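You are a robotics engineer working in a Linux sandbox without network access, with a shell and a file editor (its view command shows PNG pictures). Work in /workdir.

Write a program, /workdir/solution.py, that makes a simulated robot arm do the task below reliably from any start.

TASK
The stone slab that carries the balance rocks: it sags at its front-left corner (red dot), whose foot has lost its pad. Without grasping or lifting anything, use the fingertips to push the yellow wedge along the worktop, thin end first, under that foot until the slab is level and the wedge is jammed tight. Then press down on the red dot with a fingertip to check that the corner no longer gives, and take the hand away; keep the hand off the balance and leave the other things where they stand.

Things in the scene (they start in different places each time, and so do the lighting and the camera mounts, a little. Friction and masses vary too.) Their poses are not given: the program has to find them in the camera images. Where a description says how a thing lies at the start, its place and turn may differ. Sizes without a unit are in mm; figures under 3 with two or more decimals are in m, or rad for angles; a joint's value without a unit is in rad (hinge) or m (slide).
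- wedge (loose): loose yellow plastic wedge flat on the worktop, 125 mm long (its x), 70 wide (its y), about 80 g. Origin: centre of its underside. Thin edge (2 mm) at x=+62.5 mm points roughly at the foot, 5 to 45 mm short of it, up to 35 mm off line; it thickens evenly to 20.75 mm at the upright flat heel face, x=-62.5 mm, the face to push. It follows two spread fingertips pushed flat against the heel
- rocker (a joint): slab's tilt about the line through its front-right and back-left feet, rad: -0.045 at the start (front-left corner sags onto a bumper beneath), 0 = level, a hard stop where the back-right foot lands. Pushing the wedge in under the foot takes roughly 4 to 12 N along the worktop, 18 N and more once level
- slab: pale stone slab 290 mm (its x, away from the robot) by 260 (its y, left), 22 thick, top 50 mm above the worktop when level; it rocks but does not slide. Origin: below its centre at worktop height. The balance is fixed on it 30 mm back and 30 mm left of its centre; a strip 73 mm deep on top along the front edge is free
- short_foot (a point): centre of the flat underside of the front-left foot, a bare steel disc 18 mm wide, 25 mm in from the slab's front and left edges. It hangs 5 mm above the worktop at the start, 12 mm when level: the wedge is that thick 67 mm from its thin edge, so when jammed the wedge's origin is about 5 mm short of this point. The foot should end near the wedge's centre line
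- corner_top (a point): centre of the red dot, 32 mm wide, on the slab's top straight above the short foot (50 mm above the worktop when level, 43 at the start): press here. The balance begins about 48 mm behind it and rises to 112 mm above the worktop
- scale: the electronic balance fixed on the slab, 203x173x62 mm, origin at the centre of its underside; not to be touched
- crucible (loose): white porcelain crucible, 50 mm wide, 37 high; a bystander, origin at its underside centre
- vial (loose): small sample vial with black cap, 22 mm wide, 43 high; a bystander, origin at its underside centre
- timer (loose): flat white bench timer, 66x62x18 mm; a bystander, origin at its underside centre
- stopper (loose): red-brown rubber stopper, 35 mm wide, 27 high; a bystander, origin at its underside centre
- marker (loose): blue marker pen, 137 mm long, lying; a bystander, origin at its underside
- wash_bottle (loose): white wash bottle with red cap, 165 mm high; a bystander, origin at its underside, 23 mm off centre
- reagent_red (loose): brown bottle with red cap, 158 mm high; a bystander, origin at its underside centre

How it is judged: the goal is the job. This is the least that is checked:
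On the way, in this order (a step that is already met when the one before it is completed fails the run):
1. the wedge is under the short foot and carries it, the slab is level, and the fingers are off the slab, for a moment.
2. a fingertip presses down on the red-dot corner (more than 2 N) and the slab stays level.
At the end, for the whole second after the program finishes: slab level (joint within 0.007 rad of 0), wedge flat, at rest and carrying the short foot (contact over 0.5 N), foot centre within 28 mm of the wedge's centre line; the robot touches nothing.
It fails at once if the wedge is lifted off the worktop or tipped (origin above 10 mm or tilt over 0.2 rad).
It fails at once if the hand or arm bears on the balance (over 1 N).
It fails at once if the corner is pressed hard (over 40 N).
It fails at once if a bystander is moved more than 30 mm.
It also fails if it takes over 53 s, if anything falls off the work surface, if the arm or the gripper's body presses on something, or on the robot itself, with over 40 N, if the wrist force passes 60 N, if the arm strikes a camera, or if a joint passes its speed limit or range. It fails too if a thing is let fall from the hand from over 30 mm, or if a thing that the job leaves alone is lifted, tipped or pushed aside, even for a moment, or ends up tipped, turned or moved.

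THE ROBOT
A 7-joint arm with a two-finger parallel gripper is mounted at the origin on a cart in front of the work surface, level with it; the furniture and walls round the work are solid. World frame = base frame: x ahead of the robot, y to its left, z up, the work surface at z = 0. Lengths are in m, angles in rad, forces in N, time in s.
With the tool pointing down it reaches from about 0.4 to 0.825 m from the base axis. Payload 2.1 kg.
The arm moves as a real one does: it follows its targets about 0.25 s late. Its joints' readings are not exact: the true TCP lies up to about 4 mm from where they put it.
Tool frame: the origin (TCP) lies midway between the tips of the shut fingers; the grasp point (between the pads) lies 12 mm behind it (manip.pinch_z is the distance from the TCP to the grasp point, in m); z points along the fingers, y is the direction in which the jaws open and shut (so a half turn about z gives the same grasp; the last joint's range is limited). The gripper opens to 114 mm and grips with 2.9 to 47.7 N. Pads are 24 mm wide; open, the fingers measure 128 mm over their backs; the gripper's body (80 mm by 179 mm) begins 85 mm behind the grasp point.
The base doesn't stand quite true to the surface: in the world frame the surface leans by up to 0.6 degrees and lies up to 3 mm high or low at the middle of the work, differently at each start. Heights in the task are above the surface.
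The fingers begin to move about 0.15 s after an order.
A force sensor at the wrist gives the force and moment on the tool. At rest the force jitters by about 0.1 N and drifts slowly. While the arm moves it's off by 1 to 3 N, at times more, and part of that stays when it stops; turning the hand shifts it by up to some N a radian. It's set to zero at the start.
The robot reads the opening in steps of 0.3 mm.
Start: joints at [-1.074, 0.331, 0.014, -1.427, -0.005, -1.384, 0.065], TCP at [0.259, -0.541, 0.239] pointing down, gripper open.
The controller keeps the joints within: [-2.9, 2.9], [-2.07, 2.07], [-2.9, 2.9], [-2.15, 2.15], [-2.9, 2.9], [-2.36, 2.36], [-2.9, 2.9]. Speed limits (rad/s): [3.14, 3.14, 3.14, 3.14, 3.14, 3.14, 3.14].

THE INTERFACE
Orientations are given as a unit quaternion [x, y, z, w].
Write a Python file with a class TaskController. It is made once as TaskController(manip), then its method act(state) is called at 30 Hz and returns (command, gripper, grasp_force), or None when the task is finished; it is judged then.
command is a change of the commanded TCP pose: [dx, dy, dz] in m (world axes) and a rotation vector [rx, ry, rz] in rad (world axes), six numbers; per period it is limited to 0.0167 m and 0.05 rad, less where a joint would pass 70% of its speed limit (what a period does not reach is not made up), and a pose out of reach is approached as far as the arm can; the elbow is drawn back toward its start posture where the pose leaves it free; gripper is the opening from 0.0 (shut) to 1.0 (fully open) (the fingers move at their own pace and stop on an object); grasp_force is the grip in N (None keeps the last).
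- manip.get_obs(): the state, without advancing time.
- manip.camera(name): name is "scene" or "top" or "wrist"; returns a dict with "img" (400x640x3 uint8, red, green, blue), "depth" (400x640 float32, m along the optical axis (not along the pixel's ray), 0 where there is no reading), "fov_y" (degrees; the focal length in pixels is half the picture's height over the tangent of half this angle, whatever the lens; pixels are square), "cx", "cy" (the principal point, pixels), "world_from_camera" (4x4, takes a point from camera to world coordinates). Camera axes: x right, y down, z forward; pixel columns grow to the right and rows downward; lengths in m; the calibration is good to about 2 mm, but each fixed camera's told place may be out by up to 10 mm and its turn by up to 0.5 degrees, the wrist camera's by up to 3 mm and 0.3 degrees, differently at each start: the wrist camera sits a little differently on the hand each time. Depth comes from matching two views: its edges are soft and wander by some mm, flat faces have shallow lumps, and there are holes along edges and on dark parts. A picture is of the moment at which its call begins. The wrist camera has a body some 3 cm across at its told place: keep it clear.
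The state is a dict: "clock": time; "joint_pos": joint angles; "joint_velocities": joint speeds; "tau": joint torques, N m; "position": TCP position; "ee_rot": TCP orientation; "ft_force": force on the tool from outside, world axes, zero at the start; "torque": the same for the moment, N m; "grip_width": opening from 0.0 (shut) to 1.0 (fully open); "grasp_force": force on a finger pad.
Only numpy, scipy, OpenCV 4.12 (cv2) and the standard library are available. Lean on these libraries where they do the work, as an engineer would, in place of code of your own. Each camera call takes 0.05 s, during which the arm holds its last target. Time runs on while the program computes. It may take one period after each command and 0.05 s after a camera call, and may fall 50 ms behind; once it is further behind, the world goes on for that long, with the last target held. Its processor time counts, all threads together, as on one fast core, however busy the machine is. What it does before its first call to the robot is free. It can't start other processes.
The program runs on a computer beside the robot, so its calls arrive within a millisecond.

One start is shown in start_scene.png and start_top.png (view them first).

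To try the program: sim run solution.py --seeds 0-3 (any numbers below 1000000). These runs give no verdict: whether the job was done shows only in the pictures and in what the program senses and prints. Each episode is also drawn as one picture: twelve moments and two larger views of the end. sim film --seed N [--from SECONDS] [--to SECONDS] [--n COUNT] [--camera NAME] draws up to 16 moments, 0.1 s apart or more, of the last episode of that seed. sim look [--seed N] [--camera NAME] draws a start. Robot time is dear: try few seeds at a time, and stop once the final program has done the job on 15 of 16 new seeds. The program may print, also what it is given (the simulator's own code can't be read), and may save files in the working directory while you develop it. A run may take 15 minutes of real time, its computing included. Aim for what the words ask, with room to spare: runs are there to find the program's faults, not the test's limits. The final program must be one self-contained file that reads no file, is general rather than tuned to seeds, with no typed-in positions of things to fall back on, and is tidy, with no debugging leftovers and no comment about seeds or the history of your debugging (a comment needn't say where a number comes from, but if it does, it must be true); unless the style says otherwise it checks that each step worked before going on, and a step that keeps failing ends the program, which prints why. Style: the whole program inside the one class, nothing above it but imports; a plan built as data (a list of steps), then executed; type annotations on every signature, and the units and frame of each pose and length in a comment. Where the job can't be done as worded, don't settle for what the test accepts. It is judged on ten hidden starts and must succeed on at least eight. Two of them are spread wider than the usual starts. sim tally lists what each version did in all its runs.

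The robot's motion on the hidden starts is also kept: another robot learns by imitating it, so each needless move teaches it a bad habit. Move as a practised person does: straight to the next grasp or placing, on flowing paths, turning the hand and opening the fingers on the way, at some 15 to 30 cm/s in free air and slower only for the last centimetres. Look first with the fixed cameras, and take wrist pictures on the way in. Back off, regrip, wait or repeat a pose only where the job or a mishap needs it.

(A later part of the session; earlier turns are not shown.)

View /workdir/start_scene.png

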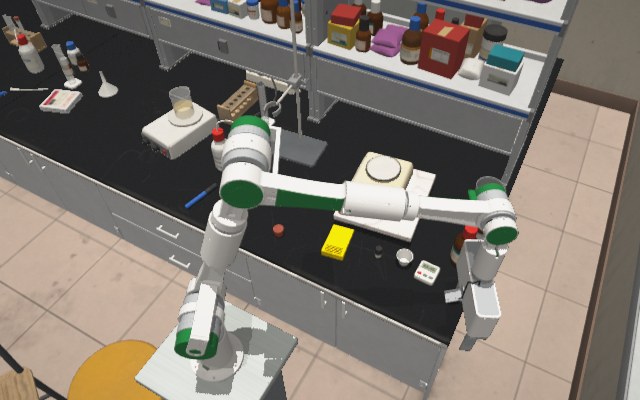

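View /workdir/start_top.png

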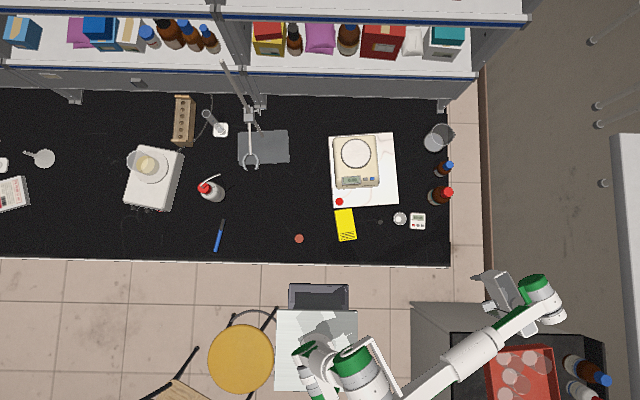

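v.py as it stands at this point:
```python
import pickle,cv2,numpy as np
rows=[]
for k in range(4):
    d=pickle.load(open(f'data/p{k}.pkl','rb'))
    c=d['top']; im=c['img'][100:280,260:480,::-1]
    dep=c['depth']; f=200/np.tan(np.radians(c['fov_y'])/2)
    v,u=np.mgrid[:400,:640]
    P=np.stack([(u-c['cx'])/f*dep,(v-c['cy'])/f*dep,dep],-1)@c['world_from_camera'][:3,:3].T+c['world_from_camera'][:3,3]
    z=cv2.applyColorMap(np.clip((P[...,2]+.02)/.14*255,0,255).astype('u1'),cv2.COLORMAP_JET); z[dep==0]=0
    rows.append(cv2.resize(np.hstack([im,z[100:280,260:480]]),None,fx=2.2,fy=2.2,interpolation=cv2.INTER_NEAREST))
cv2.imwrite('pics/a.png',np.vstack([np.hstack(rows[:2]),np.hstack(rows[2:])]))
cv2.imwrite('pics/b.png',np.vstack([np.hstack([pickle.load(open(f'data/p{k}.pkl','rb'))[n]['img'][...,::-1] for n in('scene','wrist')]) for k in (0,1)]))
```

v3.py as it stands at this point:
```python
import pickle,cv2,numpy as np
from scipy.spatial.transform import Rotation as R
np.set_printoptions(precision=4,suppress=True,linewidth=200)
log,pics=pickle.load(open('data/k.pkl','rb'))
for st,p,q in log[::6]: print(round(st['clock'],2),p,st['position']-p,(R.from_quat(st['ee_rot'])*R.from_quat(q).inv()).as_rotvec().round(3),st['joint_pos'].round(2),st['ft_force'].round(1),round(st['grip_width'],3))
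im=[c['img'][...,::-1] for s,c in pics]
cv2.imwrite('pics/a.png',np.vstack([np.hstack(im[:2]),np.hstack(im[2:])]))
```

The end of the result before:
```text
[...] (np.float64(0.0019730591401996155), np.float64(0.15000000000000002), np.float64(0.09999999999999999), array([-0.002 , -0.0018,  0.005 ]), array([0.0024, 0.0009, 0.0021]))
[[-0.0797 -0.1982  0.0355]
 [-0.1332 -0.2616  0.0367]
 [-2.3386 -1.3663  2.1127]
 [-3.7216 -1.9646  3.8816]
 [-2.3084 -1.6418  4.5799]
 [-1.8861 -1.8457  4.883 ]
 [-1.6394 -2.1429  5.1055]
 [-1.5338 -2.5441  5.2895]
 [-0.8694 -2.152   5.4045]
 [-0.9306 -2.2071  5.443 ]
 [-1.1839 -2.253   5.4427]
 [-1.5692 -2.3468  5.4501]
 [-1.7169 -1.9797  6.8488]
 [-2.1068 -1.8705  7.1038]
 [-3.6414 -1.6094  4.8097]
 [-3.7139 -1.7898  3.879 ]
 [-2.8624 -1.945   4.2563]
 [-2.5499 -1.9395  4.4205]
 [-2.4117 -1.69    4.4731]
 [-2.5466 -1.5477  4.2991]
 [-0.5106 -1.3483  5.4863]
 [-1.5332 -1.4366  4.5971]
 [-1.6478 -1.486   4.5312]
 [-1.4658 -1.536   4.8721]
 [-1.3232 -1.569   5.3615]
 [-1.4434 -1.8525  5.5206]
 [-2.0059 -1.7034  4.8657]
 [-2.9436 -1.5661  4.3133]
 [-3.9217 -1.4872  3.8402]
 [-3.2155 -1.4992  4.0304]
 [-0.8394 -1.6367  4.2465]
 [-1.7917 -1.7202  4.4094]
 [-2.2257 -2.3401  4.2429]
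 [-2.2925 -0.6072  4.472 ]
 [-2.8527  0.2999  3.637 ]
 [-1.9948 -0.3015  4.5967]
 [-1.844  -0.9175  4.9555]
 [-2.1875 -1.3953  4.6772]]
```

```bash
cd /workdir; cat > solution.py <<'E'
from collections import deque
from typing import Any, Callable, Generator, NamedTuple, Optional

import cv2
import numpy as np
from scipy.optimize import least_squares
from scipy.spatial.transform import Rotation


class TaskController:
    """Pushes the wedge under the slab's short foot, then tests the corner with a fingertip.

    Units are m, rad, s and N, and the frame is the world (base) frame, unless a comment
    says otherwise.
    A hand pose is [x, y, z, yaw, lean, roll] of the TCP: with all angles zero the fingers
    point straight down and the jaws open along world y; lean > 0 brings the wrist ahead of
    the fingertips.
    A heel pose is [x, y, yaw]: the middle of the wedge's heel face, and the heading of its
    thin end. The heel frame has its origin there, x toward the thin end and y to the left.
    """

    # An action yields once per control period and returns why it failed, or None.
    Action = Generator[None, None, Optional[str]]

    class Step(NamedTuple):
        name: str
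        action: Callable[[], Any]
        check: Callable[[], Optional[str]]  # why the step did not work, or None
        redo_from: str                      # the step to resume at after a failure

    # The things (m).
    WEDGE_LENGTH = 0.125
    WEDGE_WIDTH = 0.070
    HEEL_HEIGHT = 0.02075
    TIP_HEIGHT = 0.002
    SEATED = 0.067          # heel to foot centre along heel x, once the slab is level
    DOT_WIDTH = 0.032
    DOT_SAGGED = 0.043      # height of the dot above the worktop at the start
    DOT_LEVEL = 0.050       # the same once level

    # The robot.
    PERIOD = 1 / 30         # s
    MAX_OPENING = 0.114     # m
    FINGER_HALF = 0.012     # m, half a finger's width along tool x
    SHOULDER_HEIGHT = 0.214  # m, world z
    HAND_LENGTH = 0.340     # m, wrist centre to TCP
    MIN_STRETCH = 0.475     # m, least shoulder-to-wrist distance that spares the elbow's limit
    LAGS = 0.143 - 0.09 * np.log(1 - (np.arange(8) + 0.5) / 8)  # s, spread of the arm's delay

    # The motion.
    SPREAD = 0.044          # m, opening for the push: both fingers well within the heel
    TIP_CLEARANCE = 0.008   # m, fingertips above the worktop while pushing
    STANDOFF = 0.014        # m, fingers behind the heel before the push
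    HOVER = 0.008           # m, fingertips above the dot where the press begins
    FREE_SPEED = 0.28       # m/s
    ACCELERATION = 0.55     # m/s^2
    PUSH_SPEED = 0.045      # m/s
    JAM_SPEED = 0.010       # m/s
    PRESS_SPEED = 0.012     # m/s
    MAX_STEER = 0.4         # m of the foot's offset taken out per m pushed
    JAM_FORCE = 24.0        # N, along the worktop
    PRESS_FORCE = 7.0       # N, downward
    MAX_TRIES = 3           # per step
    TIME_LIMIT = 48.0       # s

    def __init__(self, manip: Any) -> None:
        self.manip = manip
        self.plan = [
            self.Step("survey", self._survey, self._check_layout, "survey"),
            self.Step("reach", self._reach_heel, self._check_behind_heel, "reach"),
            self.Step("push", self._push_wedge, self._check_seated, "reach"),
            self.Step("cross", self._cross_to_dot, self._check_over_dot, "cross"),
            self.Step("press", self._press_dot, self._check_firm, "reach"),
            self.Step("withdraw", self._withdraw, self._check_clear, "withdraw"),
        ]
        self.runner = self._run_plan()

        self.state: dict = {}
        self.pose = np.zeros(6)         # hand pose, measured
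        self.target = np.zeros(6)       # hand pose, wanted
        self.sent = np.zeros(6)         # hand pose, sum of the commands so far
        self.bias = np.zeros(6)         # measured pose less sent pose, lag allowed for
        self.history: deque = deque(maxlen=30)  # (clock, sent pose)
        self.speed = 0.0                # m/s, of the target along its path
        self.opening = 1.0              # share of the full opening
        self.in_contact = False
        self.force_zero = np.zeros(3)   # N, world axes: the sensor's reading in free air

        self.worktop = np.zeros(3)      # plane z = a x + b y + c, as [a, b, c]
        self.heel = np.zeros(3)         # heel pose
        self.dot = np.zeros(2)          # xy of the dot, and so of the foot below it
        self.seen_close = False         # whether the wrist camera has placed the wedge
        self.give = 0.0                 # m, how far the corner sank when pressed
        self.press_height = 0.0         # m above the worktop, fingertips under load

    # ------------------------------------------------------------------ execution

    def act(self, state: dict) -> Optional[tuple[np.ndarray, float, None]]:
        self._sense(state)
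        try:
            next(self.runner)
        except StopIteration:
            return None
        wanted = self.target - self.bias
        turn = self._rotation(wanted) * self._rotation(self.sent).inv()
        command = np.r_[wanted[:3] - self.sent[:3], turn.as_rotvec()]
        self.sent = wanted
        self.history.append((self.manip.get_obs()["clock"], wanted))
        return command, self.opening, None

    def _run_plan(self) -> Generator[None, None, None]:
        names = [step.name for step in self.plan]
        failures = dict.fromkeys(names, 0)
        index = 0
        while index < len(self.plan):
            step = self.plan[index]
            fault = (yield from step.action()) or step.check()
            if fault is None:
                index += 1
                continue
            failures[step.name] += 1
            print(f"{step.name} failed: {fault}")
            if failures[step.name] >= self.MAX_TRIES or self.state["clock"] > self.TIME_LIMIT - 10:
                print(f"giving up at step '{step.name}': {fault}")
                if step.name not in ("survey", "withdraw"):
                    yield from self._withdraw()
                return
            index = names.index(step.redo_from)
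        print("done: the wedge is jammed and the corner is firm")

    def _sense(self, state: dict) -> None:
        """Reads the hand pose and, in free air, learns its offset from the commands."""
        self.state = state
        self.pose = self._hand_pose(state)
        if not self.history:
            self.sent = np.r_[self.pose[:4], 0.0, 0.0]
            self.target = self.sent.copy()
            self.history.append((state["clock"], self.sent))
        elif not self.in_contact:
            times, poses = map(np.array, zip(*self.history))
            expected = [np.interp(state["clock"] - self.LAGS, times, p).mean() for p in poses.T]
            self.bias += 0.06 * (self.pose - expected - self.bias)

    def _force(self) -> np.ndarray:
        """Contact force on the hand (N, world axes)."""
        return self.state["ft_force"] - self.force_zero

    # ------------------------------------------------------------------ steps

    def _survey(self) -> Action:
        """Finds the worktop, the wedge and the dot with the top camera."""
        view = self._view("top")
        fault = self._find_layout(view)
        if fault:
            yield
        return fault

    def _check_layout(self) -> Optional[str]:
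        ahead, aside = self._foot_from(self.heel)
        if abs(np.arctan2(aside, ahead)) > 0.6:
            return "the wedge does not point at the foot"
        return None

    def _reach_heel(self) -> Action:
        """Swoops down behind the heel, correcting the aim with wrist pictures on the way."""
        self.opening = self.SPREAD / self.MAX_OPENING
        self.seen_close = False
        start, goal = self.target[:3], self._behind_heel()[:3]
        back = -self._heading(self.heel[2])
        if np.linalg.norm((goal - start)[:2]) > 0.2:
            lead, tail = np.r_[0.55 * (goal - start)[:2], 0.0], np.array([0.0, 0.0, 0.16])
        else:
            lead, tail = np.r_[0.03 * back, 0.04], np.r_[0.02 * back, 0.08]
        picture_heights = [0.12, 0.07]  # m, of the TCP above its goal
        for _ in self._travel(self._behind_heel, lead, tail, self.PUSH_SPEED):
            offset = self.pose[:3] - self._behind_heel()[:3]
            if picture_heights and offset[2] < picture_heights[0] and np.hypot(*offset[:2]) < 0.15:
                picture_heights.pop(0)
                self._locate_wedge()
            if self.state["ft_force"][2] > 12.0:
                return "the fingers came down on something"
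            yield
        return None

    def _check_behind_heel(self) -> Optional[str]:
        if not self.seen_close:
            return "the wrist camera did not find the wedge"
        if np.linalg.norm(self.target[:3] - self._behind_heel()[:3]) > 0.004:
            return "the fingers are not behind the heel"
        return None

    def _push_wedge(self) -> Action:
        """Pushes until the wedge jams, steering its centre line onto the foot."""
        front = self._shifted(self.heel, np.array([-self.STANDOFF, 0.0, 0.0]))  # fingers' heel pose
        slip = np.zeros(3)      # the wedge's heel pose in the frame of `front`
        travel = 0.0            # m pushed so far
        next_picture = self.STANDOFF + 0.022  # m of travel
        zeros, forces = [], deque([0.0], maxlen=2)
        while True:
            if travel < self.STANDOFF:
                zeros.append(self.state["ft_force"])
                self.force_zero = np.mean(zeros[-6:], axis=0)
            self.in_contact = travel > self.STANDOFF
            forces.append(-self._force()[:2] @ self._heading(front[2]))
            force = float(np.mean(forces))
            if force > self.JAM_FORCE:
                return None

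            ahead, aside = self._foot_from(self._shifted(front, slip))
            to_go = ahead - self.SEATED
            if travel > next_picture and to_go > 0.008:
                next_picture = travel + 0.018
                fingers = self._finger_front(self._hand_pose(self.manip.get_obs()))
                if self._track_wedge(self._shifted(fingers, slip)):
                    slip = self._relative(fingers, self.heel)
                if abs(slip[1]) > 0.011 or abs(slip[2]) > 0.2:
                    return "the wedge slipped off the fingertips"
            if to_go < -0.025:
                return "the wedge went past its seat without jamming"

            self.speed = min(float(np.interp(to_go, [0.0, 0.02], [self.JAM_SPEED, self.PUSH_SPEED])),
                             max(0.003, 0.003 * (self.JAM_FORCE - force)))
            steer = 0.0
            if self.in_contact and to_go > 0.0:
                steer = np.clip(aside / max(0.6 * to_go, 0.015), -self.MAX_STEER, self.MAX_STEER)
            advance = self.speed * self.PERIOD
            front = self._shifted(front, advance * np.array([1.0, 0.4 * steer, 0.6 * steer / ahead]))
            travel += advance
            self.target = self._pushing_pose(front)
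            yield

    def _check_seated(self) -> Optional[str]:
        if not self._track_wedge(self._finger_front(self.pose)):
            return "the wedge is not in front of the fingers"
        ahead, aside = self._foot_from(self.heel)
        print(f"wedge {1e3 * (ahead - self.SEATED):.1f} mm short of its nominal seat, "
              f"foot {1e3 * aside:.1f} mm off its centre line")
        if ahead - self.SEATED > 0.006:
            return "the wedge stuck before the slab was level"
        if abs(aside) > 0.024:
            return "the foot is too near the wedge's side"
        return None

    def _cross_to_dot(self) -> Action:
        """Eases off the heel and arcs over the slab's edge, shutting the fingers on the way."""
        self.speed = 0.0
        lead = np.r_[-0.04 * self._heading(self.heel[2]), 0.035]
        tail = np.r_[-0.008 * self._heading(self.heel[2]), 0.065]
        for _ in self._travel(self._over_dot, lead, tail, self.PRESS_SPEED):
            if self.pose[2] > self._surface(self.pose) + self.HEEL_HEIGHT:
                self.opening = 0.0
                self.in_contact = False
            yield
        return None

    def _check_over_dot(self) -> Optional[str]:
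        if np.linalg.norm(self.pose[:2] - self.dot) > self.DOT_WIDTH / 2:
            return "the fingertips are not over the dot"
        return None

    def _press_dot(self) -> Action:
        """Presses on the dot and measures how far it sinks under the load."""
        zeros = []
        touch_height, loaded = None, 0
        while loaded < 10:
            height = self.pose[2] - self._surface(self.dot)  # m above the worktop
            if not zeros or height > self.DOT_LEVEL + 0.005:
                zeros.append(self.state["ft_force"])
                self.force_zero = np.mean(zeros[-4:], axis=0)
            force = self._force()[2]
            if touch_height is None and force > 2.5:
                touch_height, self.in_contact = height, True
            if self.target[2] - self._surface(self.dot) < self.DOT_SAGGED - 0.012:
                return "the fingertips met nothing firm at the dot"
            loaded += force > 0.75 * self.PRESS_FORCE
            self.speed = self.PRESS_SPEED
            if touch_height is not None:
                self.speed = np.clip(0.0004 * (self.PRESS_FORCE - force), -0.005, 0.005)
            self.target = self.target - [0, 0, self.speed * self.PERIOD, 0, 0, 0]
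            yield
        self.give, self.press_height = touch_height - height, height
        return None

    def _check_firm(self) -> Optional[str]:
        print(f"corner gave {1e3 * self.give:.1f} mm under {self._force()[2]:.1f} N, "
              f"at {1e3 * self.press_height:.1f} mm above the worktop")
        return "the corner still gives" if self.give > 0.002 else None

    def _withdraw(self) -> Action:
        """Takes the hand up and back, away from the slab."""
        back = -self._heading(self.target[3])
        goal = self.target + np.r_[0.05 * back, 0.11, 0.0, 0.0, 0.0]
        goal[4] = self._lean(goal[:3], goal[3])
        self.speed = 0.0
        lead, tail = np.r_[0.005 * back, 0.04], np.r_[-0.025 * back, -0.03]
        yield from self._travel(goal.copy, lead, tail, 0.0)
        for _ in range(8):
            yield
        self.in_contact = False
        return None

    def _check_clear(self) -> Optional[str]:
        if self.pose[2] < self._surface(self.pose) + self.DOT_LEVEL + 0.04:
            return "the hand is still down by the slab"
        return None

    # ------------------------------------------------------------------ motion

    def _travel(self, goal_of: Callable[[], np.ndarray], lead: np.ndarray, tail: np.ndarray,
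                end_speed: float) -> Generator[None, None, None]:
        """Leads the target along a cubic Bezier curve to a hand pose that may be revised.

        lead and tail (m, world axes) place the inner control points from the start and from
        the goal; end_speed is in m/s. The hand's turn is over before the last fifth.
        """
        start, goal = self.target.copy(), goal_of()
        u = np.linspace(0.0, 1.0, 200)[:, None]
        weights = np.hstack([(1 - u) ** 3, 3 * u * (1 - u) ** 2, 3 * u ** 2 * (1 - u), u ** 3])
        share = 0.0  # of the curve's length
        while share < 1.0:
            goal += 0.25 * (goal_of() - goal)
            curve = weights @ [start[:3], start[:3] + lead, goal[:3] + tail, goal[:3]]
            arc = np.r_[0.0, np.cumsum(np.linalg.norm(np.diff(curve, axis=0), axis=1))]
            braking = np.sqrt(end_speed ** 2 + 1.4 * self.ACCELERATION * (1 - share) * arc[-1])
            self.speed = min(self.FREE_SPEED, self.speed + self.ACCELERATION * self.PERIOD, braking)
            share = min(1.0, share + self.speed * self.PERIOD / arc[-1])
            turned = np.sin(0.5 * np.pi * min(1.0, share / 0.8)) ** 2
            self.target = np.r_[[np.interp(share * arc[-1], arc, c) for c in curve.T],
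                                start[3:] + turned * (goal[3:] - start[3:])]
            yield

    def _behind_heel(self) -> np.ndarray:
        return self._pushing_pose(self._shifted(self.heel, np.array([-self.STANDOFF, 0.0, 0.0])))

    def _over_dot(self) -> np.ndarray:
        place = np.r_[self.dot, self._surface(self.dot) + self.DOT_LEVEL + self.HOVER]
        return np.r_[place, self.heel[2], self._lean(place, self.heel[2]), 0.0]

    def _pushing_pose(self, heel: np.ndarray) -> np.ndarray:
        """The hand pose that puts both fingers against a heel at this heel pose."""
        heading = self._heading(heel[2])
        low = self._surface(heel) + self.TIP_CLEARANCE
        lean = self._lean(np.r_[heel[:2] - self.FINGER_HALF * heading, low], heel[2])
        return np.r_[heel[:2] - self._finger_reach(lean) * heading,
                     low + self.FINGER_HALF * np.sin(lean), heel[2], lean, 0.0]

    def _finger_front(self, pose: np.ndarray) -> np.ndarray:
        """The heel pose of a wedge lying against both fingers at this hand pose."""
        return np.r_[pose[:2] + self._finger_reach(pose[4]) * self._heading(pose[3]), pose[3]]

    def _finger_reach(self, lean: float) -> float:
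        """Distance (m, along the worktop) from the TCP to where the fingers meet the heel."""
        overlap = self.HEEL_HEIGHT - self.TIP_CLEARANCE
        return self.FINGER_HALF * np.cos(lean) + overlap * np.tan(max(lean, 0.0))

    def _lean(self, tcp: np.ndarray, yaw: float) -> float:
        """The least lean that keeps the wrist far enough from the shoulder, for a TCP at xyz."""
        leans = np.linspace(0.0, 0.5, 26)
        axes = np.c_[np.outer(np.sin(leans), self._heading(yaw)), np.cos(leans)]
        wrists = tcp + self.HAND_LENGTH * axes - [0.0, 0.0, self.SHOULDER_HEIGHT]
        stretch = np.maximum.accumulate(np.linalg.norm(wrists, axis=1))
        return float(np.interp(self.MIN_STRETCH, stretch, leans))

    # ------------------------------------------------------------------ geometry

    @staticmethod
    def _rotation(pose: np.ndarray) -> Rotation:
        return Rotation.from_euler("ZYX", pose[3:] + [0.0, 0.0, np.pi])

    @staticmethod
    def _hand_pose(state: dict) -> np.ndarray:
        upright = Rotation.from_quat(state["ee_rot"]) * Rotation.from_rotvec([np.pi, 0.0, 0.0])
        return np.r_[state["position"], upright.as_euler("ZYX")]

    @staticmethod
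    def _heading(yaw: float) -> np.ndarray:
        return np.array([np.cos(yaw), np.sin(yaw)])

    @staticmethod
    def _axes(yaw: float) -> np.ndarray:
        return np.array([[np.cos(yaw), -np.sin(yaw)], [np.sin(yaw), np.cos(yaw)]])

    def _shifted(self, frame: np.ndarray, local: np.ndarray) -> np.ndarray:
        """World [x, y, yaw] of a pose given in a frame [x, y, yaw]."""
        return frame + np.r_[self._axes(frame[2]) @ local[:2], local[2]]

    def _relative(self, frame: np.ndarray, world: np.ndarray) -> np.ndarray:
        """A world pose [x, y, yaw] as seen from a frame [x, y, yaw]."""
        return np.r_[(world - frame)[:2] @ self._axes(frame[2]), world[2] - frame[2]]

    def _foot_from(self, heel: np.ndarray) -> np.ndarray:
        """The foot's xy (m) in the heel frame."""
        return (self.dot - heel[:2]) @ self._axes(heel[2])

    def _surface(self, place: np.ndarray) -> Any:
        """World z of the worktop below one place or many (x and y first)."""
        return place[..., :2] @ self.worktop[:2] + self.worktop[2]

    # ------------------------------------------------------------------ perception

    def _view(self, name: str) -> dict:
        """A picture with its yellow and red masks and its focal length (pixels)."""
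        view = dict(self.manip.camera(name))
        hsv = cv2.cvtColor(view["img"], cv2.COLOR_RGB2HSV)
        view["yellow"] = cv2.inRange(hsv, (19, 130, 70), (37, 255, 255))
        view["red"] = (cv2.inRange(hsv, (0, 130, 60), (9, 255, 255))
                       | cv2.inRange(hsv, (171, 130, 60), (180, 255, 255)))
        view["focal"] = 0.5 * hsv.shape[0] / np.tan(np.radians(view["fov_y"]) / 2)
        view["eye"] = view["world_from_camera"][:3, 3]
        return view

    @staticmethod
    def _rays(view: dict, pixels: np.ndarray) -> np.ndarray:
        """World directions through pixels [column, row], scaled to unit depth."""
        local = np.c_[(pixels - [view["cx"], view["cy"]]) / view["focal"], np.ones(len(pixels))]
        return local @ view["world_from_camera"][:3, :3].T

    def _points(self, view: dict, pixels: np.ndarray) -> np.ndarray:
        """World points at those of the pixels [column, row] that have a depth."""
        depth = view["depth"][pixels[:, 1], pixels[:, 0]]
        return view["eye"] + self._rays(view, pixels[depth > 0]) * depth[depth > 0, None]

    def _blobs(self, view: dict, colour: str) -> list[dict]:
        """Patches of one colour: outline (pixels), centre (world xyz) and area (m^2)."""
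        blobs = []
        for outline in cv2.findContours(view[colour], cv2.RETR_EXTERNAL, cv2.CHAIN_APPROX_NONE)[0]:
            if len(outline) < 12:
                continue
            left, top, width, height = cv2.boundingRect(outline)
            patch = np.zeros((height, width), np.uint8)
            cv2.drawContours(patch, [outline], 0, 1, cv2.FILLED, offset=(-left, -top))
            pixels = np.argwhere(patch)[:, ::-1] + [left, top]
            depths = view["depth"][pixels[:, 1], pixels[:, 0]]
            if np.count_nonzero(depths) < 5:
                continue
            depth = np.median(depths[depths > 0])
            outline = outline[:, 0]
            inner = np.all((outline > 0) & (outline < np.array(view["depth"].shape[::-1]) - 1), axis=1)
            blobs.append({
                "outline": outline[inner], "whole": inner.all(), "pixels": pixels,
                "centre": view["eye"] + depth * self._rays(view, pixels.mean(axis=0)[None])[0],
                "area": len(pixels) * (depth / view["focal"]) ** 2})
        return blobs

    def _fit_worktop(self, view: dict, around: np.ndarray) -> bool:
        """Fits the worktop's plane to the lowest broad face near a place (world xy)."""
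        rows, columns = view["depth"].shape
        points = self._points(view, np.mgrid[:columns:4, :rows:4].reshape(2, -1).T)
        points = points[(np.linalg.norm(points[:, :2] - around, axis=1) < 0.22)
                        & (np.abs(points[:, 2]) < 0.03)]
        if len(points) < 150:
            return False
        terms = np.c_[points[:, :2], np.ones(len(points))]
        plane = np.array([0.0, 0.0, np.median(points[:, 2])])
        for band in (0.008, 0.005, 0.003, 0.003):
            near = np.abs(terms @ plane - points[:, 2]) < band
            plane = np.linalg.lstsq(terms[near], points[near, 2], rcond=None)[0]
        self.worktop = plane
        return True

    def _fit_wedge(self, view: dict, outline: np.ndarray, guess: np.ndarray) -> Optional[np.ndarray]:
        """The heel pose whose silhouette matches an outline (pixels), or None.

        Both are cast from the camera onto the worktop. The thin end, which the slab may
        hide, is left out.
        """
        eye, floor = view["eye"], self._surface(guess)
        rays = self._rays(view, outline[::1 + len(outline) // 250])
        seen = eye[:2] + rays[:, :2] * (floor - eye[2]) / rays[:, 2:]
        corners = np.array([[x, y, z]  # heel frame
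                            for x, top in ((0.0, self.HEEL_HEIGHT), (self.WEDGE_LENGTH, self.TIP_HEIGHT))
                            for y in (-self.WEDGE_WIDTH / 2, self.WEDGE_WIDTH / 2) for z in (0.0, top)])
        spread = (eye[2] - floor) / (eye[2] - floor - corners[:, 2:])

        def outside(fit: np.ndarray, points: np.ndarray) -> np.ndarray:
            """Distances (m) out of the silhouette; fit is a heel pose and the outline's inset."""
            cast = eye[:2] + spread * (fit[:2] + corners[:, :2] @ self._axes(fit[2]).T - eye[:2])
            hull = cast[cv2.convexHull(cast.astype(np.float32), returnPoints=False)[:, 0]]
            edges = np.roll(hull, -1, axis=0) - hull
            normals = edges[:, ::-1] * [1, -1] / np.linalg.norm(edges, axis=1, keepdims=True)
            return np.max(points @ normals.T - np.sum(hull * normals, axis=1), axis=1) + fit[3]

        pixel = (eye[2] - floor) / view["focal"]  # m on the worktop
        fit = np.r_[guess, pixel / 2]
        for loss, scale in (("soft_l1", 0.002), ("cauchy", 0.7 * pixel)):
            along = (seen - fit[:2]) @ self._heading(fit[2])
            open_length = np.clip(self._foot_from(fit)[0] - 0.04, 0.025, 0.1)
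            points = seen[along < along.min(initial=np.inf) + open_length]
            if len(points) < 25:
                return None
            fit = least_squares(outside, fit, args=(points,), loss=loss, f_scale=scale,
                                x_scale=[1, 1, 20, 1], xtol=1e-5, ftol=1e-4, max_nfev=20).x
        matched = np.mean(np.abs(outside(fit, points)) < 0.001 + pixel)
        return fit[:3] if matched > 0.6 and abs(fit[3]) < 0.003 + pixel else None

    def _find_dot(self, view: dict, near: np.ndarray, within: float) -> Optional[np.ndarray]:
        """World xy of the red patch of the dot's size and height nearest to a place (xy)."""
        area = np.pi * self.DOT_WIDTH ** 2 / 4
        dots = [blob["centre"][:2] for blob in self._blobs(view, "red")
                if blob["whole"] and 0.5 < blob["area"] / area < 1.6
                and -0.008 < blob["centre"][2] - self._surface(blob["centre"]) - self.DOT_SAGGED < 0.016]
        distances = [np.linalg.norm(dot - near) for dot in dots]
        return dots[int(np.argmin(distances))] if dots and min(distances) < within else None

    def _find_layout(self, view: dict) -> Optional[str]:
        """Sets the worktop, the heel pose and the dot from a view of the whole bench."""
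        fault = "no yellow wedge on the worktop"
        for blob in self._blobs(view, "yellow"):
            centre = blob["centre"]
            if (abs(centre[2]) > 0.04 or not 0.5 < blob["area"] / (self.WEDGE_LENGTH * self.WEDGE_WIDTH) < 1.4
                    or not self._fit_worktop(view, centre[:2])):
                continue
            dot = self._find_dot(view, centre[:2], 0.18)
            if dot is None:
                fault = "no red dot near the wedge"
                continue
            self.dot = dot
            face = self._points(view, blob["pixels"])[:, :2]
            axis = np.linalg.eigh(np.cov(face.T))[1][:, 1]
            axis *= np.sign(axis @ (dot - centre[:2]))
            guess = np.r_[centre[:2] - axis * self.WEDGE_LENGTH / 2, np.arctan2(axis[1], axis[0])]
            heel = self._fit_wedge(view, blob["outline"], guess)
            if heel is not None:
                self.heel = heel
                return None
        return fault

    def _wedge_near(self, view: dict, guess: np.ndarray) -> Optional[np.ndarray]:
        """The heel pose of the wedge in a wrist view, given a rough one."""
        blobs = [blob for blob in self._blobs(view, "yellow")
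                 if np.linalg.norm(blob["centre"] - np.r_[guess[:2], self._surface(guess)]) < 0.11]
        if not blobs:
            return None
        largest = blobs[int(np.argmax([blob["area"] for blob in blobs]))]
        heel = self._fit_wedge(view, largest["outline"], guess)
        if heel is None or np.linalg.norm((heel - guess)[:2]) > 0.04 or abs(heel[2] - guess[2]) > 0.35:
            return None
        return heel

    def _locate_wedge(self) -> None:
        """Refines the layout from the wrist while the wedge is at rest.

        The dot, if out of view, keeps its place relative to the wedge's middle.
        """
        view = self._view("wrist")
        heel = self._wedge_near(view, self.heel) if self._fit_worktop(view, self.heel[:2]) else None
        if heel is None:
            return
        middle = np.array([0.4 * self.WEDGE_LENGTH, 0.0, 0.0])  # heel frame
        self.dot = self.dot + (self._shifted(heel, middle) - self._shifted(self.heel, middle))[:2]
        self.heel, self.seen_close = heel, True
        self._refine_dot(view)

    def _track_wedge(self, guess: np.ndarray) -> bool:
        """Updates the heel pose, and the dot if in view, while the wedge is being pushed."""
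        view = self._view("wrist")
        heel = self._wedge_near(view, guess)
        self.heel = guess if heel is None else heel
        self._refine_dot(view)
        return heel is not None

    def _refine_dot(self, view: dict) -> None:
        dot = self._find_dot(view, self.dot, 0.025)
        if dot is not None:
            self.dot = dot
E
cat > mkdev.py <<'E'
src=open('solution.py').read()
open('dev.py','w').write(src+'''
import pickle,time,os
Base=TaskController
class TaskController(Base):
    def __init__(s,m):
        super().__init__(m); s.L=[]; s.V=[]
    def _view(s,n):
        st=s.manip.get_obs(); v=super()._view(n); s.V.append((n,st,v)); return v
    def _rep(s,tag,t0):
        print(f"{s.state['clock']:.2f} {tag} heel",s.heel.round(4),'dot',s.dot.round(4),'foot',(1e3*s._foot_from(s.heel)).round(1),'z',round(1e3*s._surface(s.heel),1),s.worktop[:2].round(3),'slip',(s._relative(s._finger_front(s._hand_pose(s.V[-1][1])),s.heel)*1e3).round(1),'cpu',round(time.process_time()-t0,3))
    def _find_layout(s,v):
        t=time.process_time();r=super()._find_layout(v);s._rep('top',t);return r
    def _locate_wedge(s):
        t=time.process_time();super()._locate_wedge();s._rep(f'loc{int(s.seen_close)}',t)
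    def _track_wedge(s,g):
        t=time.process_time();r=super()._track_wedge(g);s._rep(f'trk{int(r)}',t);return r
    def act(s,st):
        o=super().act(st)
        s.L.append(dict(st=st,pose=s.pose.copy(),tg=s.target.copy(),bias=s.bias.copy(),F=s._force(),z=s._surface(s.pose),v=s.speed))
        if o is None:
            k=f"{s.V[0][2]['eye'][0]*1e5:.0f}"; print('log',k)
            pickle.dump((s.L,s.V),open(f'/workdir/data/r{k}.pkl','wb'))
        return o
''')
E
cat > t0.py <<'E'
import pickle,numpy as np,time
from solution import TaskController as T
for k in range(4):
    d=pickle.load(open(f'data/p{k}.pkl','rb'))
    class M:
        def camera(s,n): return d[n]
    c=T(M());t=time.time();print(c._find_layout(c._view('top')),c.heel,c.dot,c._foot_from(c.heel),c.worktop,time.time()-t,c._behind_heel())
    if k==0:
        for st,p in pickle.load(open('data/k.pkl','rb'))[1]:
            d['wrist']=p;t=time.time();c.seen_close=False;c._locate_wedge();print('   ',c.seen_close,c.heel,c.dot,c._foot_from(c.heel),c._surface(c.heel),c.worktop,time.time()-t)
E
python3 t0.py
```

```text
None [ 0.43372943 -0.05259455  0.10170885] [ 0.59167949 -0.0397482 ] [ 0.15843813 -0.00325728] [ 0.00623561 -0.00223567 -0.00276365] 0.011677742004394531 [ 0.40623478 -0.05540068  0.00960548  0.10170885  0.136309    0.        ]
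    True [ 0.43446741 -0.04245489  0.09845175] [ 0.59243374 -0.02977058] [ 0.15844816 -0.00290407] -0.001417432953053261 [ 0.01245204  0.00379573 -0.00666629] 0.01010584831237793
    True [ 0.43441757 -0.042113    0.09405454] [ 0.59240503 -0.02964754] [ 0.15845988 -0.00242717] -0.0014124753987944999 [ 0.01218613  0.00400468 -0.00653769] 0.006751537322998047
    True [ 0.43474917 -0.04310437  0.09823757] [ 0.59271655 -0.03043072] [ 0.15844878 -0.00288084] -0.0015463246213391416 [ 0.01221695  0.00325893 -0.00671716] 0.007447004318237305
    True [ 0.43488514 -0.04256973  0.09779877] [ 0.59285467 -0.02991792] [ 0.15845003 -0.00283325] -0.0022545293180338682 [ 0.01081574  0.00717522 -0.00665269] 0.007732391357421875
None [ 0.42542436 -0.11713235  0.04799819] [ 0.57476452 -0.09649677] [0.15015825 0.01344651] [0.01156134 0.01206742 0.0002864 ] 0.007841825485229492 [ 0.39800078 -0.11844965  0.01306241  0.04799819  0.1203577   0.        ]
None [ 0.47338913 -0.00924466 -0.18324163] [ 0.61636214 -0.04114949] [ 0.14639301 -0.00531845] [-0.00113312  0.00240671  0.00408641] 0.006850242614746094 [ 0.44757147 -0.00446012  0.0117939  -0.18324163  0.02036879  0.        ]
None [ 0.3927306  -0.05895926  0.19071483] [ 0.55145938 -0.04126173] [ 0.15920562 -0.0127121 ] [-0.00592867  0.00604678 -0.00226636] 0.007604837417602539 [ 0.36410055 -0.06448661  0.00638621  0.19071483  0.27616439  0.        ]
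```

```bash
cd /workdir; python3 - <<'E'
s=open('solution.py').read()
a=s.index('    def _find_dot(');b=s.index('    def _find_layout(')
s=s[:a]+'''    def _find_dot(self, view: dict, near: np.ndarray, within: float) -> Optional[np.ndarray]:
        """World xy of the red disc of the dot's size and height within some m of a place (xy)."""
        radius = self.DOT_WIDTH / 2
        best = None
        for blob in self._blobs(view, "red"):
            centre = blob["centre"]
            distance = np.linalg.norm(centre[:2] - near)
            height = centre[2] - self._surface(centre)
            if (distance < within and 0.5 < blob["area"] / (np.pi * radius ** 2) < 1.6
                    and self.DOT_SAGGED - 0.008 < height < self.DOT_LEVEL + 0.008):
                best, within = blob, distance
        if best is None:
            return None
        if best["whole"]:
            return best["centre"][:2]
        # Cut by the picture's edge: fit a circle to the part of the rim that shows.
        rays = self._rays(view, best["outline"])
        rim = view["eye"][:2] + rays[:, :2] * (best["centre"][2] - view["eye"][2]) / rays[:, 2:]
        return np.linalg.lstsq(np.c_[2 * rim, np.ones(len(rim))], np.sum(rim ** 2, axis=1), rcond=None)[0][:2]

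'''+s[b:]
open('solution.py','w').write(s)
E
python3 t0.py | head -5; python3 mkdev.py; sim run dev.py --seeds 1
```

```text
None [ 0.43372943 -0.05259455  0.10170885] [ 0.59167949 -0.0397482 ] [ 0.15843813 -0.00325728] [ 0.00623561 -0.00223567 -0.00276365] 0.010454416275024414 [ 0.40623478 -0.05540068  0.00960548  0.10170885  0.136309    0.        ]
    True [ 0.43446741 -0.04245489  0.09845175] [ 0.59202077 -0.03138705] [ 0.1578783  -0.00447211] -0.001417432953053261 [ 0.01245204  0.00379573 -0.00666629] 0.00963139533996582
    True [ 0.43441757 -0.042113    0.09405454] [ 0.59203484 -0.03125575] [ 0.15794029 -0.00399351] -0.0014124753987944999 [ 0.01218613  0.00400468 -0.00653769] 0.006994009017944336
    True [ 0.43474917 -0.04310437  0.09823757] [ 0.59234636 -0.03203893] [ 0.15792264 -0.00444499] -0.0015463246213391416 [ 0.01221695  0.00325893 -0.00671716] 0.007838010787963867
    True [ 0.43488514 -0.04256973  0.09779877] [ 0.59248448 -0.03152613] [ 0.15792458 -0.00439763] -0.0022545293180338682 [ 0.01081574  0.00717522 -0.00665269] 0.008109092712402344
seed 1: ran (6.95 s)
  peaks (forces smoothed over 0.04 s; joint_speed as a share of its limit): {'wrist_N': 0.98, 'joint_speed': 0.19}
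  printed:
    0.00 top heel [ 0.3927 -0.059   0.1907] dot [ 0.5515 -0.0413] foot [159.2 -12.7] z -5.0 [-0.006  0.006] slip [-387.6  327.3 1314.9] cpu 0.011
    2.15 loc0 heel [ 0.3927 -0.059   0.1907] dot [ 0.5515 -0.0413] foot [159.2 -12.7] z 4.1 [-0.005 -0.003] slip [ 31.7  40.2 -23.8] cpu 0.021
    2.37 loc0 heel [ 0.3927 -0.059   0.1907] dot [ 0.5515 -0.0413] foot [159.2 -12.7] z 4.1 [-0.005 -0.003] slip [ 18.8   9.5 -37.8] cpu 0.022
    reach failed: the wrist camera did not find the wedge
    2.75 loc0 heel [ 0.3927 -0.059   0.1907] dot [ 0.5515 -0.0413] foot [159.2 -12.7] z 4.1 [-0.005 -0.002] slip [ 11.3  -7.7 -25.4] cpu 0.024
    2.83 loc0 heel [ 0.3927 -0.059   0.1907] dot [ 0.5515 -0.0413] foot [159.2 -12.7] z 4.1 [-0.005 -0.002] slip [ 11.7  -7.6 -21.1] cpu 0.02
    reach failed: the wrist camera did not find the wedge
    3.58 loc0 heel [ 0.3927 -0.059   0.1907] dot [ 0.5515 -0.0413] foot [159.2 -12.7] z 4.0 [-0.005 -0.002] slip [20.6 -3.2 -6.4] cpu 0.022
    3.67 loc0 heel [ 0.3927 -0.059   0.1907] dot [ 0.5515 -0.0413] foot [159.2 -12.7] z 4.0 [-0.005 -0.002] slip [17.1 -4.8 -9.6] cpu 0.02
    reach failed: the wrist camera did not find the wedge
    giving up at step 'reach': the wrist camera did not find the wedge
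    log 42196
seed 1 drawn, picture: /workdir/pics/film_6_1.png
1 run
```

```bash
cd /workdir; cat > sv.py <<'E'
import pickle,sys,cv2,numpy as np
L,V=pickle.load(open(f'data/r{sys.argv[1]}.pkl','rb'))
ims=[]
for n,st,v in V[1:]:
    im=v['img'][...,::-1].copy()
    for c,col in(('yellow',(255,0,0)),('red',(0,255,0))):
        cv2.drawContours(im,cv2.findContours(v[c],cv2.RETR_EXTERNAL,1)[0],-1,col,1)
    cv2.putText(im,f"{st['clock']:.2f}",(5,390),0,.7,(0,0,255),2);ims.append(im)
ims=ims[:9]
while len(ims)%3: ims.append(ims[0]*0)
cv2.imwrite('pics/a.png',np.vstack([np.hstack(ims[i:i+3]) for i in range(0,len(ims),3)]))
E
python3 sv.py 42196
```

View /workdir/pics/a.png

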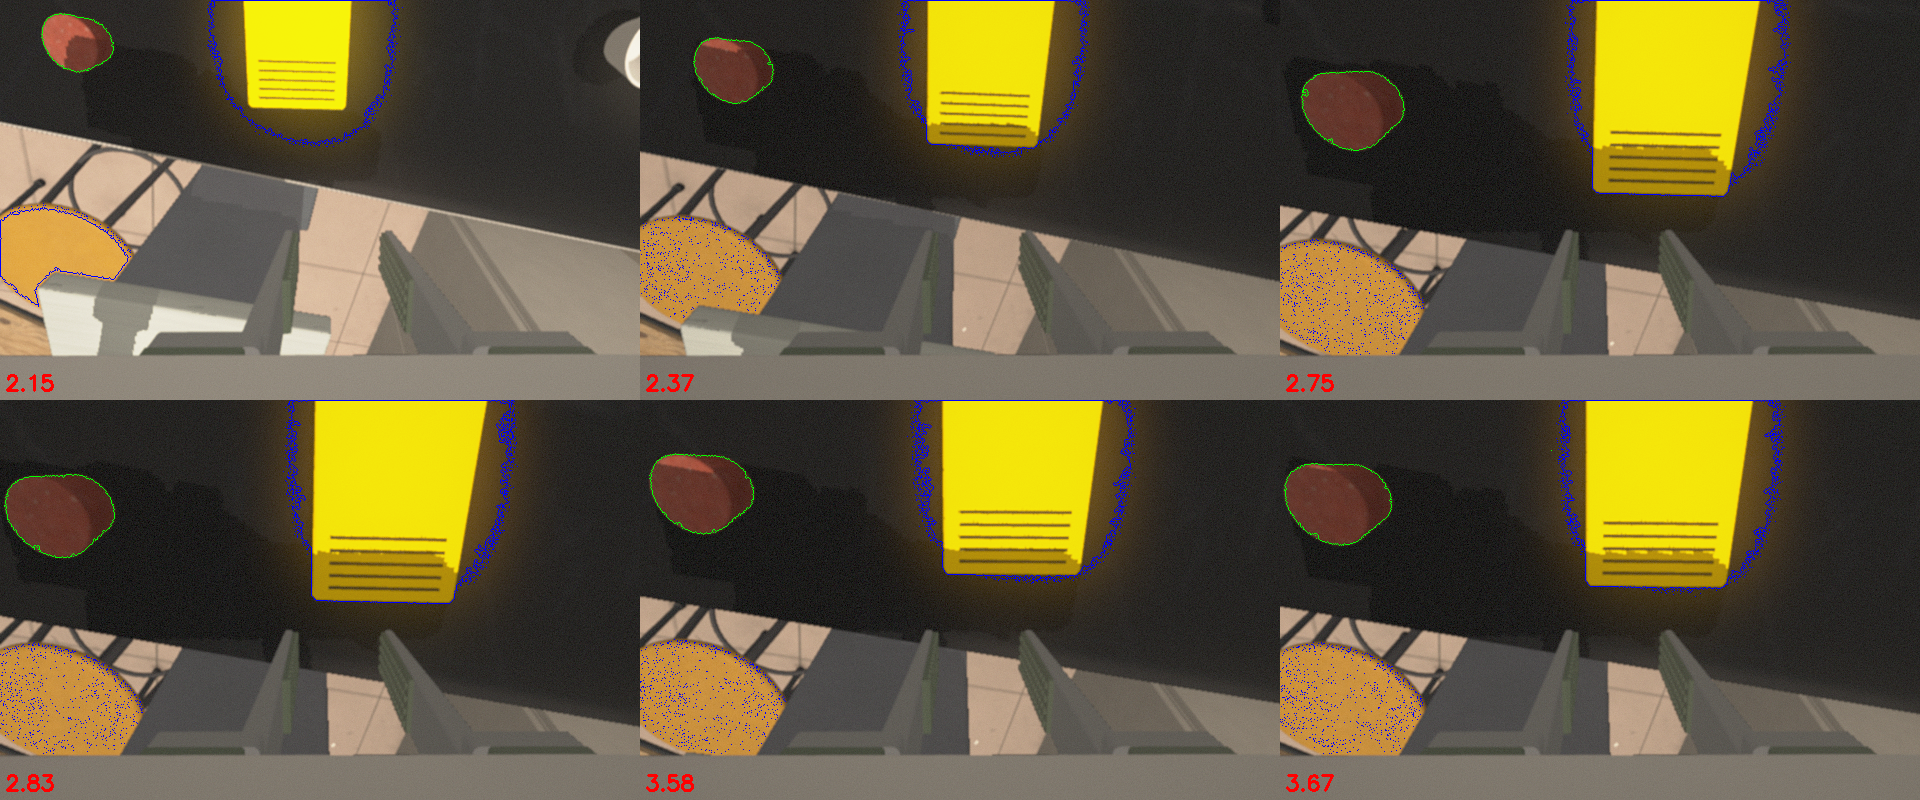

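```bash
cd /workdir; python3 - <<'E'
import pickle,cv2,numpy as np
np.set_printoptions(linewidth=220)
L,V=pickle.load(open('data/r42196.pkl','rb'))
def show(im,r,cs):
    h=cv2.cvtColor(im,cv2.COLOR_RGB2HSV)
    print(np.vstack([im[r,cs].T,h[r,cs].T]));print()
show(V[1][2]['img'],40,np.r_[200:240:8,240:250,260])
show(V[3][2]['img'],60,np.r_[280:310:8,310:320,330])
show(V[3][2]['img'],175,np.r_[280:308:8,308:320,330])
P=pickle.load(open('data/k.pkl','rb'))[1]
show(P[0][1]['img'],150,np.r_[220:240:8,240:252,260])
show(P[2][1]['img'],60,np.r_[210:230:8,232:244,260])
show(V[0][2]['img'],228,np.r_[328:356])
E
```

```text
[[ 62  70  78  87  99 113 111 112 111 125 206 251 249 247 247 247]
 [ 53  59  61  72  80  90  92  92  92  99 160 229 241 242 242 242]
 [ 36  34  25  36  35  39  41  40  41  30   7  10  10  10  10  10]
 [ 20  21  20  21  21  21  22  22  22  22  23  27  29  29  29  29]
 [107 131 173 149 165 167 161 164 161 194 246 245 245 245 245 245]
 [ 62  70  78  87  99 113 111 112 111 125 206 251 249 247 247 247]]

[[ 65  70  80  88  96  91  91  87 121 185 236 245 244 244 244]
 [ 53  52  57  66  75  67  68  63  92 142 197 224 227 230 228]
 [ 33  25  26  32  36  25  21  10  24   8  10  10  10  10  10]
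 [ 19  18  17  18  20  19  20  21  21  23  25  27  28  28  28]
 [126 164 172 162 159 185 196 226 204 244 244 245 245 245 245]
 [ 65  70  80  88  96  91  91  87 121 185 236 245 244 244 244]]

[[ 40  41  49  53  53  52  50  53  96 148 163 171 171 175 173 173 176]
 [ 34  36  42  45  45  44  38  42  81 120 133 138 141 142 139 138 142]
 [ 21  25  26  29  27  26  27  25  22   9  10  10  10  10  10  10  14]
 [ 21  21  21  20  21  21  14  18  24  24  24  24  24  24  24  24  24]
 [121 100 120 115 125 127 117 135 197 239 239 240 240 240 240 240 235]
 [ 40  41  49  53  53  52  50  53  96 148 163 171 171 175 173 173 176]]

[[ 36  23  39  32  38  33  30  39  70 108 120 125 129 121 119 125]
 [ 34  34  36  30  36  27  31  33  61  85  97 102 105 100  99  98]
 [ 34  24  34  27  36  30  29  23  15  25  14  27  35  17  12  29]
 [  0  63  12  18   0 165  45  19  25  22  23  23  22  24  24  22]
 [ 14  83  33  40  13  46  16 105 200 196 225 200 186 219 229 196]
 [ 36  34  39  32  38  33  31  39  70 108 120 125 129 121 119 125]]

[[ 39  41  37  31  33  33  36  84 137 175 192 194 193 193 193 194]
 [ 41  41  40  27  37  36  26  69 113 142 155 162 160 159 159 158]
 [ 40  40  36  34  37  36  31  39  28   2  18  26  13  18  20  25]
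 [ 75  30  53 137  90  90 165  20  23  24  24  24  25  24  24  24]
 [ 12   6  26  53  28  21  71 137 203 252 231 221 238 231 229 222]
 [ 41  41  40  34  37  36  36  84 137 175 192 194 193 193 193 194]]

[[152 255 255 250 248 249 249 248 249 250 249 249 249 249 249 249 250 255 255 109  20  35  38  34  43  37  37  39]
 [130 248 235 230 228 230 230 228 229 229 230 229 230 229 230 231 231 236 245  89  22  31  43  30  40  29  35  35]
 [ 22  31  33  28  28  36  35  14  30  41  34  35  28  33  35  33  36  28  43  37  33  35  36  31  40  36  28  33]
 [ 25  29  27  27  27  27  27  27  27  27  27  27  27  27  27  28  27  27  29  22 115 150  51 173   0 154  23  10]
 [218 224 222 226 226 218 219 241 224 213 220 219 226 221 219 221 218 227 212 168 100  29  42  30  18  55  62  39]
 [152 255 255 250 248 249 249 248 249 250 249 249 249 249 249 249 250 255 255 109  33  35  43  34  43  37  37  39]]
```

```bash
cd /workdir; python3 - <<'E'
s=open('solution.py').read()
s=s.replace('''        hsv = cv2.cvtColor(view["img"], cv2.COLOR_RGB2HSV)
        view["yellow"] = cv2.inRange(hsv, (19, 130, 70), (37, 255, 255))
''','''        image = cv2.GaussianBlur(view["img"], (3, 3), 0)
        hsv = cv2.cvtColor(image, cv2.COLOR_RGB2HSV)
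        view["yellow"] = self._yellow_mask(image, hsv)
''')
s=s.replace('''    @staticmethod
    def _rays(''','''    @staticmethod
    def _yellow_mask(image: np.ndarray, hsv: np.ndarray) -> np.ndarray:
        """Yellow things, lit or shaded, grown out to their edges so that their glow stays out."""
        core = (cv2.inRange(hsv, (20, 195, 70), (37, 255, 255))
                | cv2.inRange(hsv, (20, 150, 190), (37, 255, 255)))
        tint = cv2.subtract(np.minimum(image[..., 0], image[..., 1]), image[..., 2])
        markers = (tint < 25).astype(np.int32)
        markers[cv2.erode(core, np.ones((5, 5), np.uint8)) > 0] = 2
        return (cv2.watershed(image, markers) == 2).astype(np.uint8)

    @staticmethod
    def _rays(''')
s=s.replace('''            inner = np.all((outline > 0) & (outline < np.array(view["depth"].shape[::-1]) - 1), axis=1)''','''            inner = np.all((outline > 1) & (outline < np.array(view["depth"].shape[::-1]) - 2), axis=1)''')
open('solution.py','w').write(s)
E
cat > t1.py <<'E'
import pickle,numpy as np,time,sys,cv2
from solution import TaskController as T
np.set_printoptions(precision=4,suppress=True)
L,V=pickle.load(open(f'data/r{sys.argv[1]}.pkl','rb'))
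class M:
    def camera(s,n): return cur
c=T(M())
for n,st,cur in V:
    t=time.time()
    if n=='top': r=c._find_layout(c._view(n))
    else: c.seen_close=False;c._locate_wedge();r=c.seen_close
    print(r,c.heel,c.dot,c._foot_from(c.heel),round(time.time()-t,3)); cur.update(c._view(n))
pickle.dump((L,V),open('data/rx.pkl','wb'))
E
python3 t0.py; python3 t1.py 42196; python3 sv.py x
```

View /workdir/pics/a.png

```text
None [ 0.43337959 -0.05310907  0.10669113] [ 0.59144967 -0.0398056 ] [ 0.15858795 -0.00360488] [ 0.00727559 -0.00182366 -0.00321127] 0.010930061340332031 [ 0.40588777 -0.05605338  0.00958286  0.10669113  0.1373273   0.        ]
    True [ 0.43442302 -0.04258766  0.10196163] [ 0.59199618 -0.03139331] [ 0.1578942  -0.00490237] -0.0014188959605646546 [ 0.01244597  0.0037954  -0.00666408] 0.010950565338134766
    True [ 0.4343107  -0.0422899   0.09811828] [ 0.5920318  -0.03125137] [ 0.15804385 -0.00446506] -0.0014145029481074274 [ 0.01218519  0.00400053 -0.00653748] 0.008445501327514648
    True [ 0.43476387 -0.04314035  0.09907584] [ 0.59248025 -0.03205417] [ 0.15803952 -0.00456852] -0.001546365815006812 [ 0.01222545  0.00326293 -0.00672078] 0.008942842483520508
    True [ 0.43557408 -0.04248459  0.09822363] [ 0.59329466 -0.03144081] [ 0.15804338 -0.00447644] -0.0022465557097901406 [ 0.0108166   0.00717689 -0.00665308] 0.009232759475708008
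None [ 0.4246398  -0.11764935  0.04860791] [ 0.57476401 -0.09628981] [0.15098473 0.01403996] [0.01156134 0.01206742 0.0002864 ] 0.008356571197509766 [ 0.39719349 -0.11898451  0.01307144  0.04860791  0.12240871  0.        ]
None [ 0.47262231 -0.00978163 -0.18224129] [ 0.61669027 -0.04108435] [ 0.14735532 -0.0046743 ] [-0.00115494  0.00292175  0.00405587] 0.00802469253540039 [ 0.44677116 -0.00501763  0.0117772  -0.18224129  0.02270552  0.        ]
None [ 0.39268876 -0.0594585   0.19587012] [ 0.55112546 -0.04115855] [ 0.15896873 -0.01288493] [-0.00529582  0.00581949 -0.0025531 ] 0.008319616317749023 [ 0.36408403 -0.06513408  0.00635413  0.19587012  0.27650972  0.        ]
None [ 0.3927 -0.0595  0.1959] [ 0.5511 -0.0412] [ 0.159  -0.0129] 0.011
True [ 0.3993 -0.069   0.1903] [ 0.5578 -0.0509] [ 0.159  -0.0123] 0.011
True [ 0.3993 -0.0685  0.1917] [ 0.5578 -0.0504] [ 0.159  -0.0124] 0.008
True [ 0.3992 -0.0681  0.1904] [ 0.5577 -0.05  ] [ 0.159  -0.0123] 0.009
True [ 0.3992 -0.068   0.1904] [ 0.5577 -0.05  ] [ 0.159  -0.0123] 0.009
True [ 0.3993 -0.0681  0.1907] [ 0.5578 -0.0501] [ 0.159  -0.0123] 0.009
True [ 0.3993 -0.068   0.1903] [ 0.5578 -0.0499] [ 0.159  -0.0123] 0.009
```

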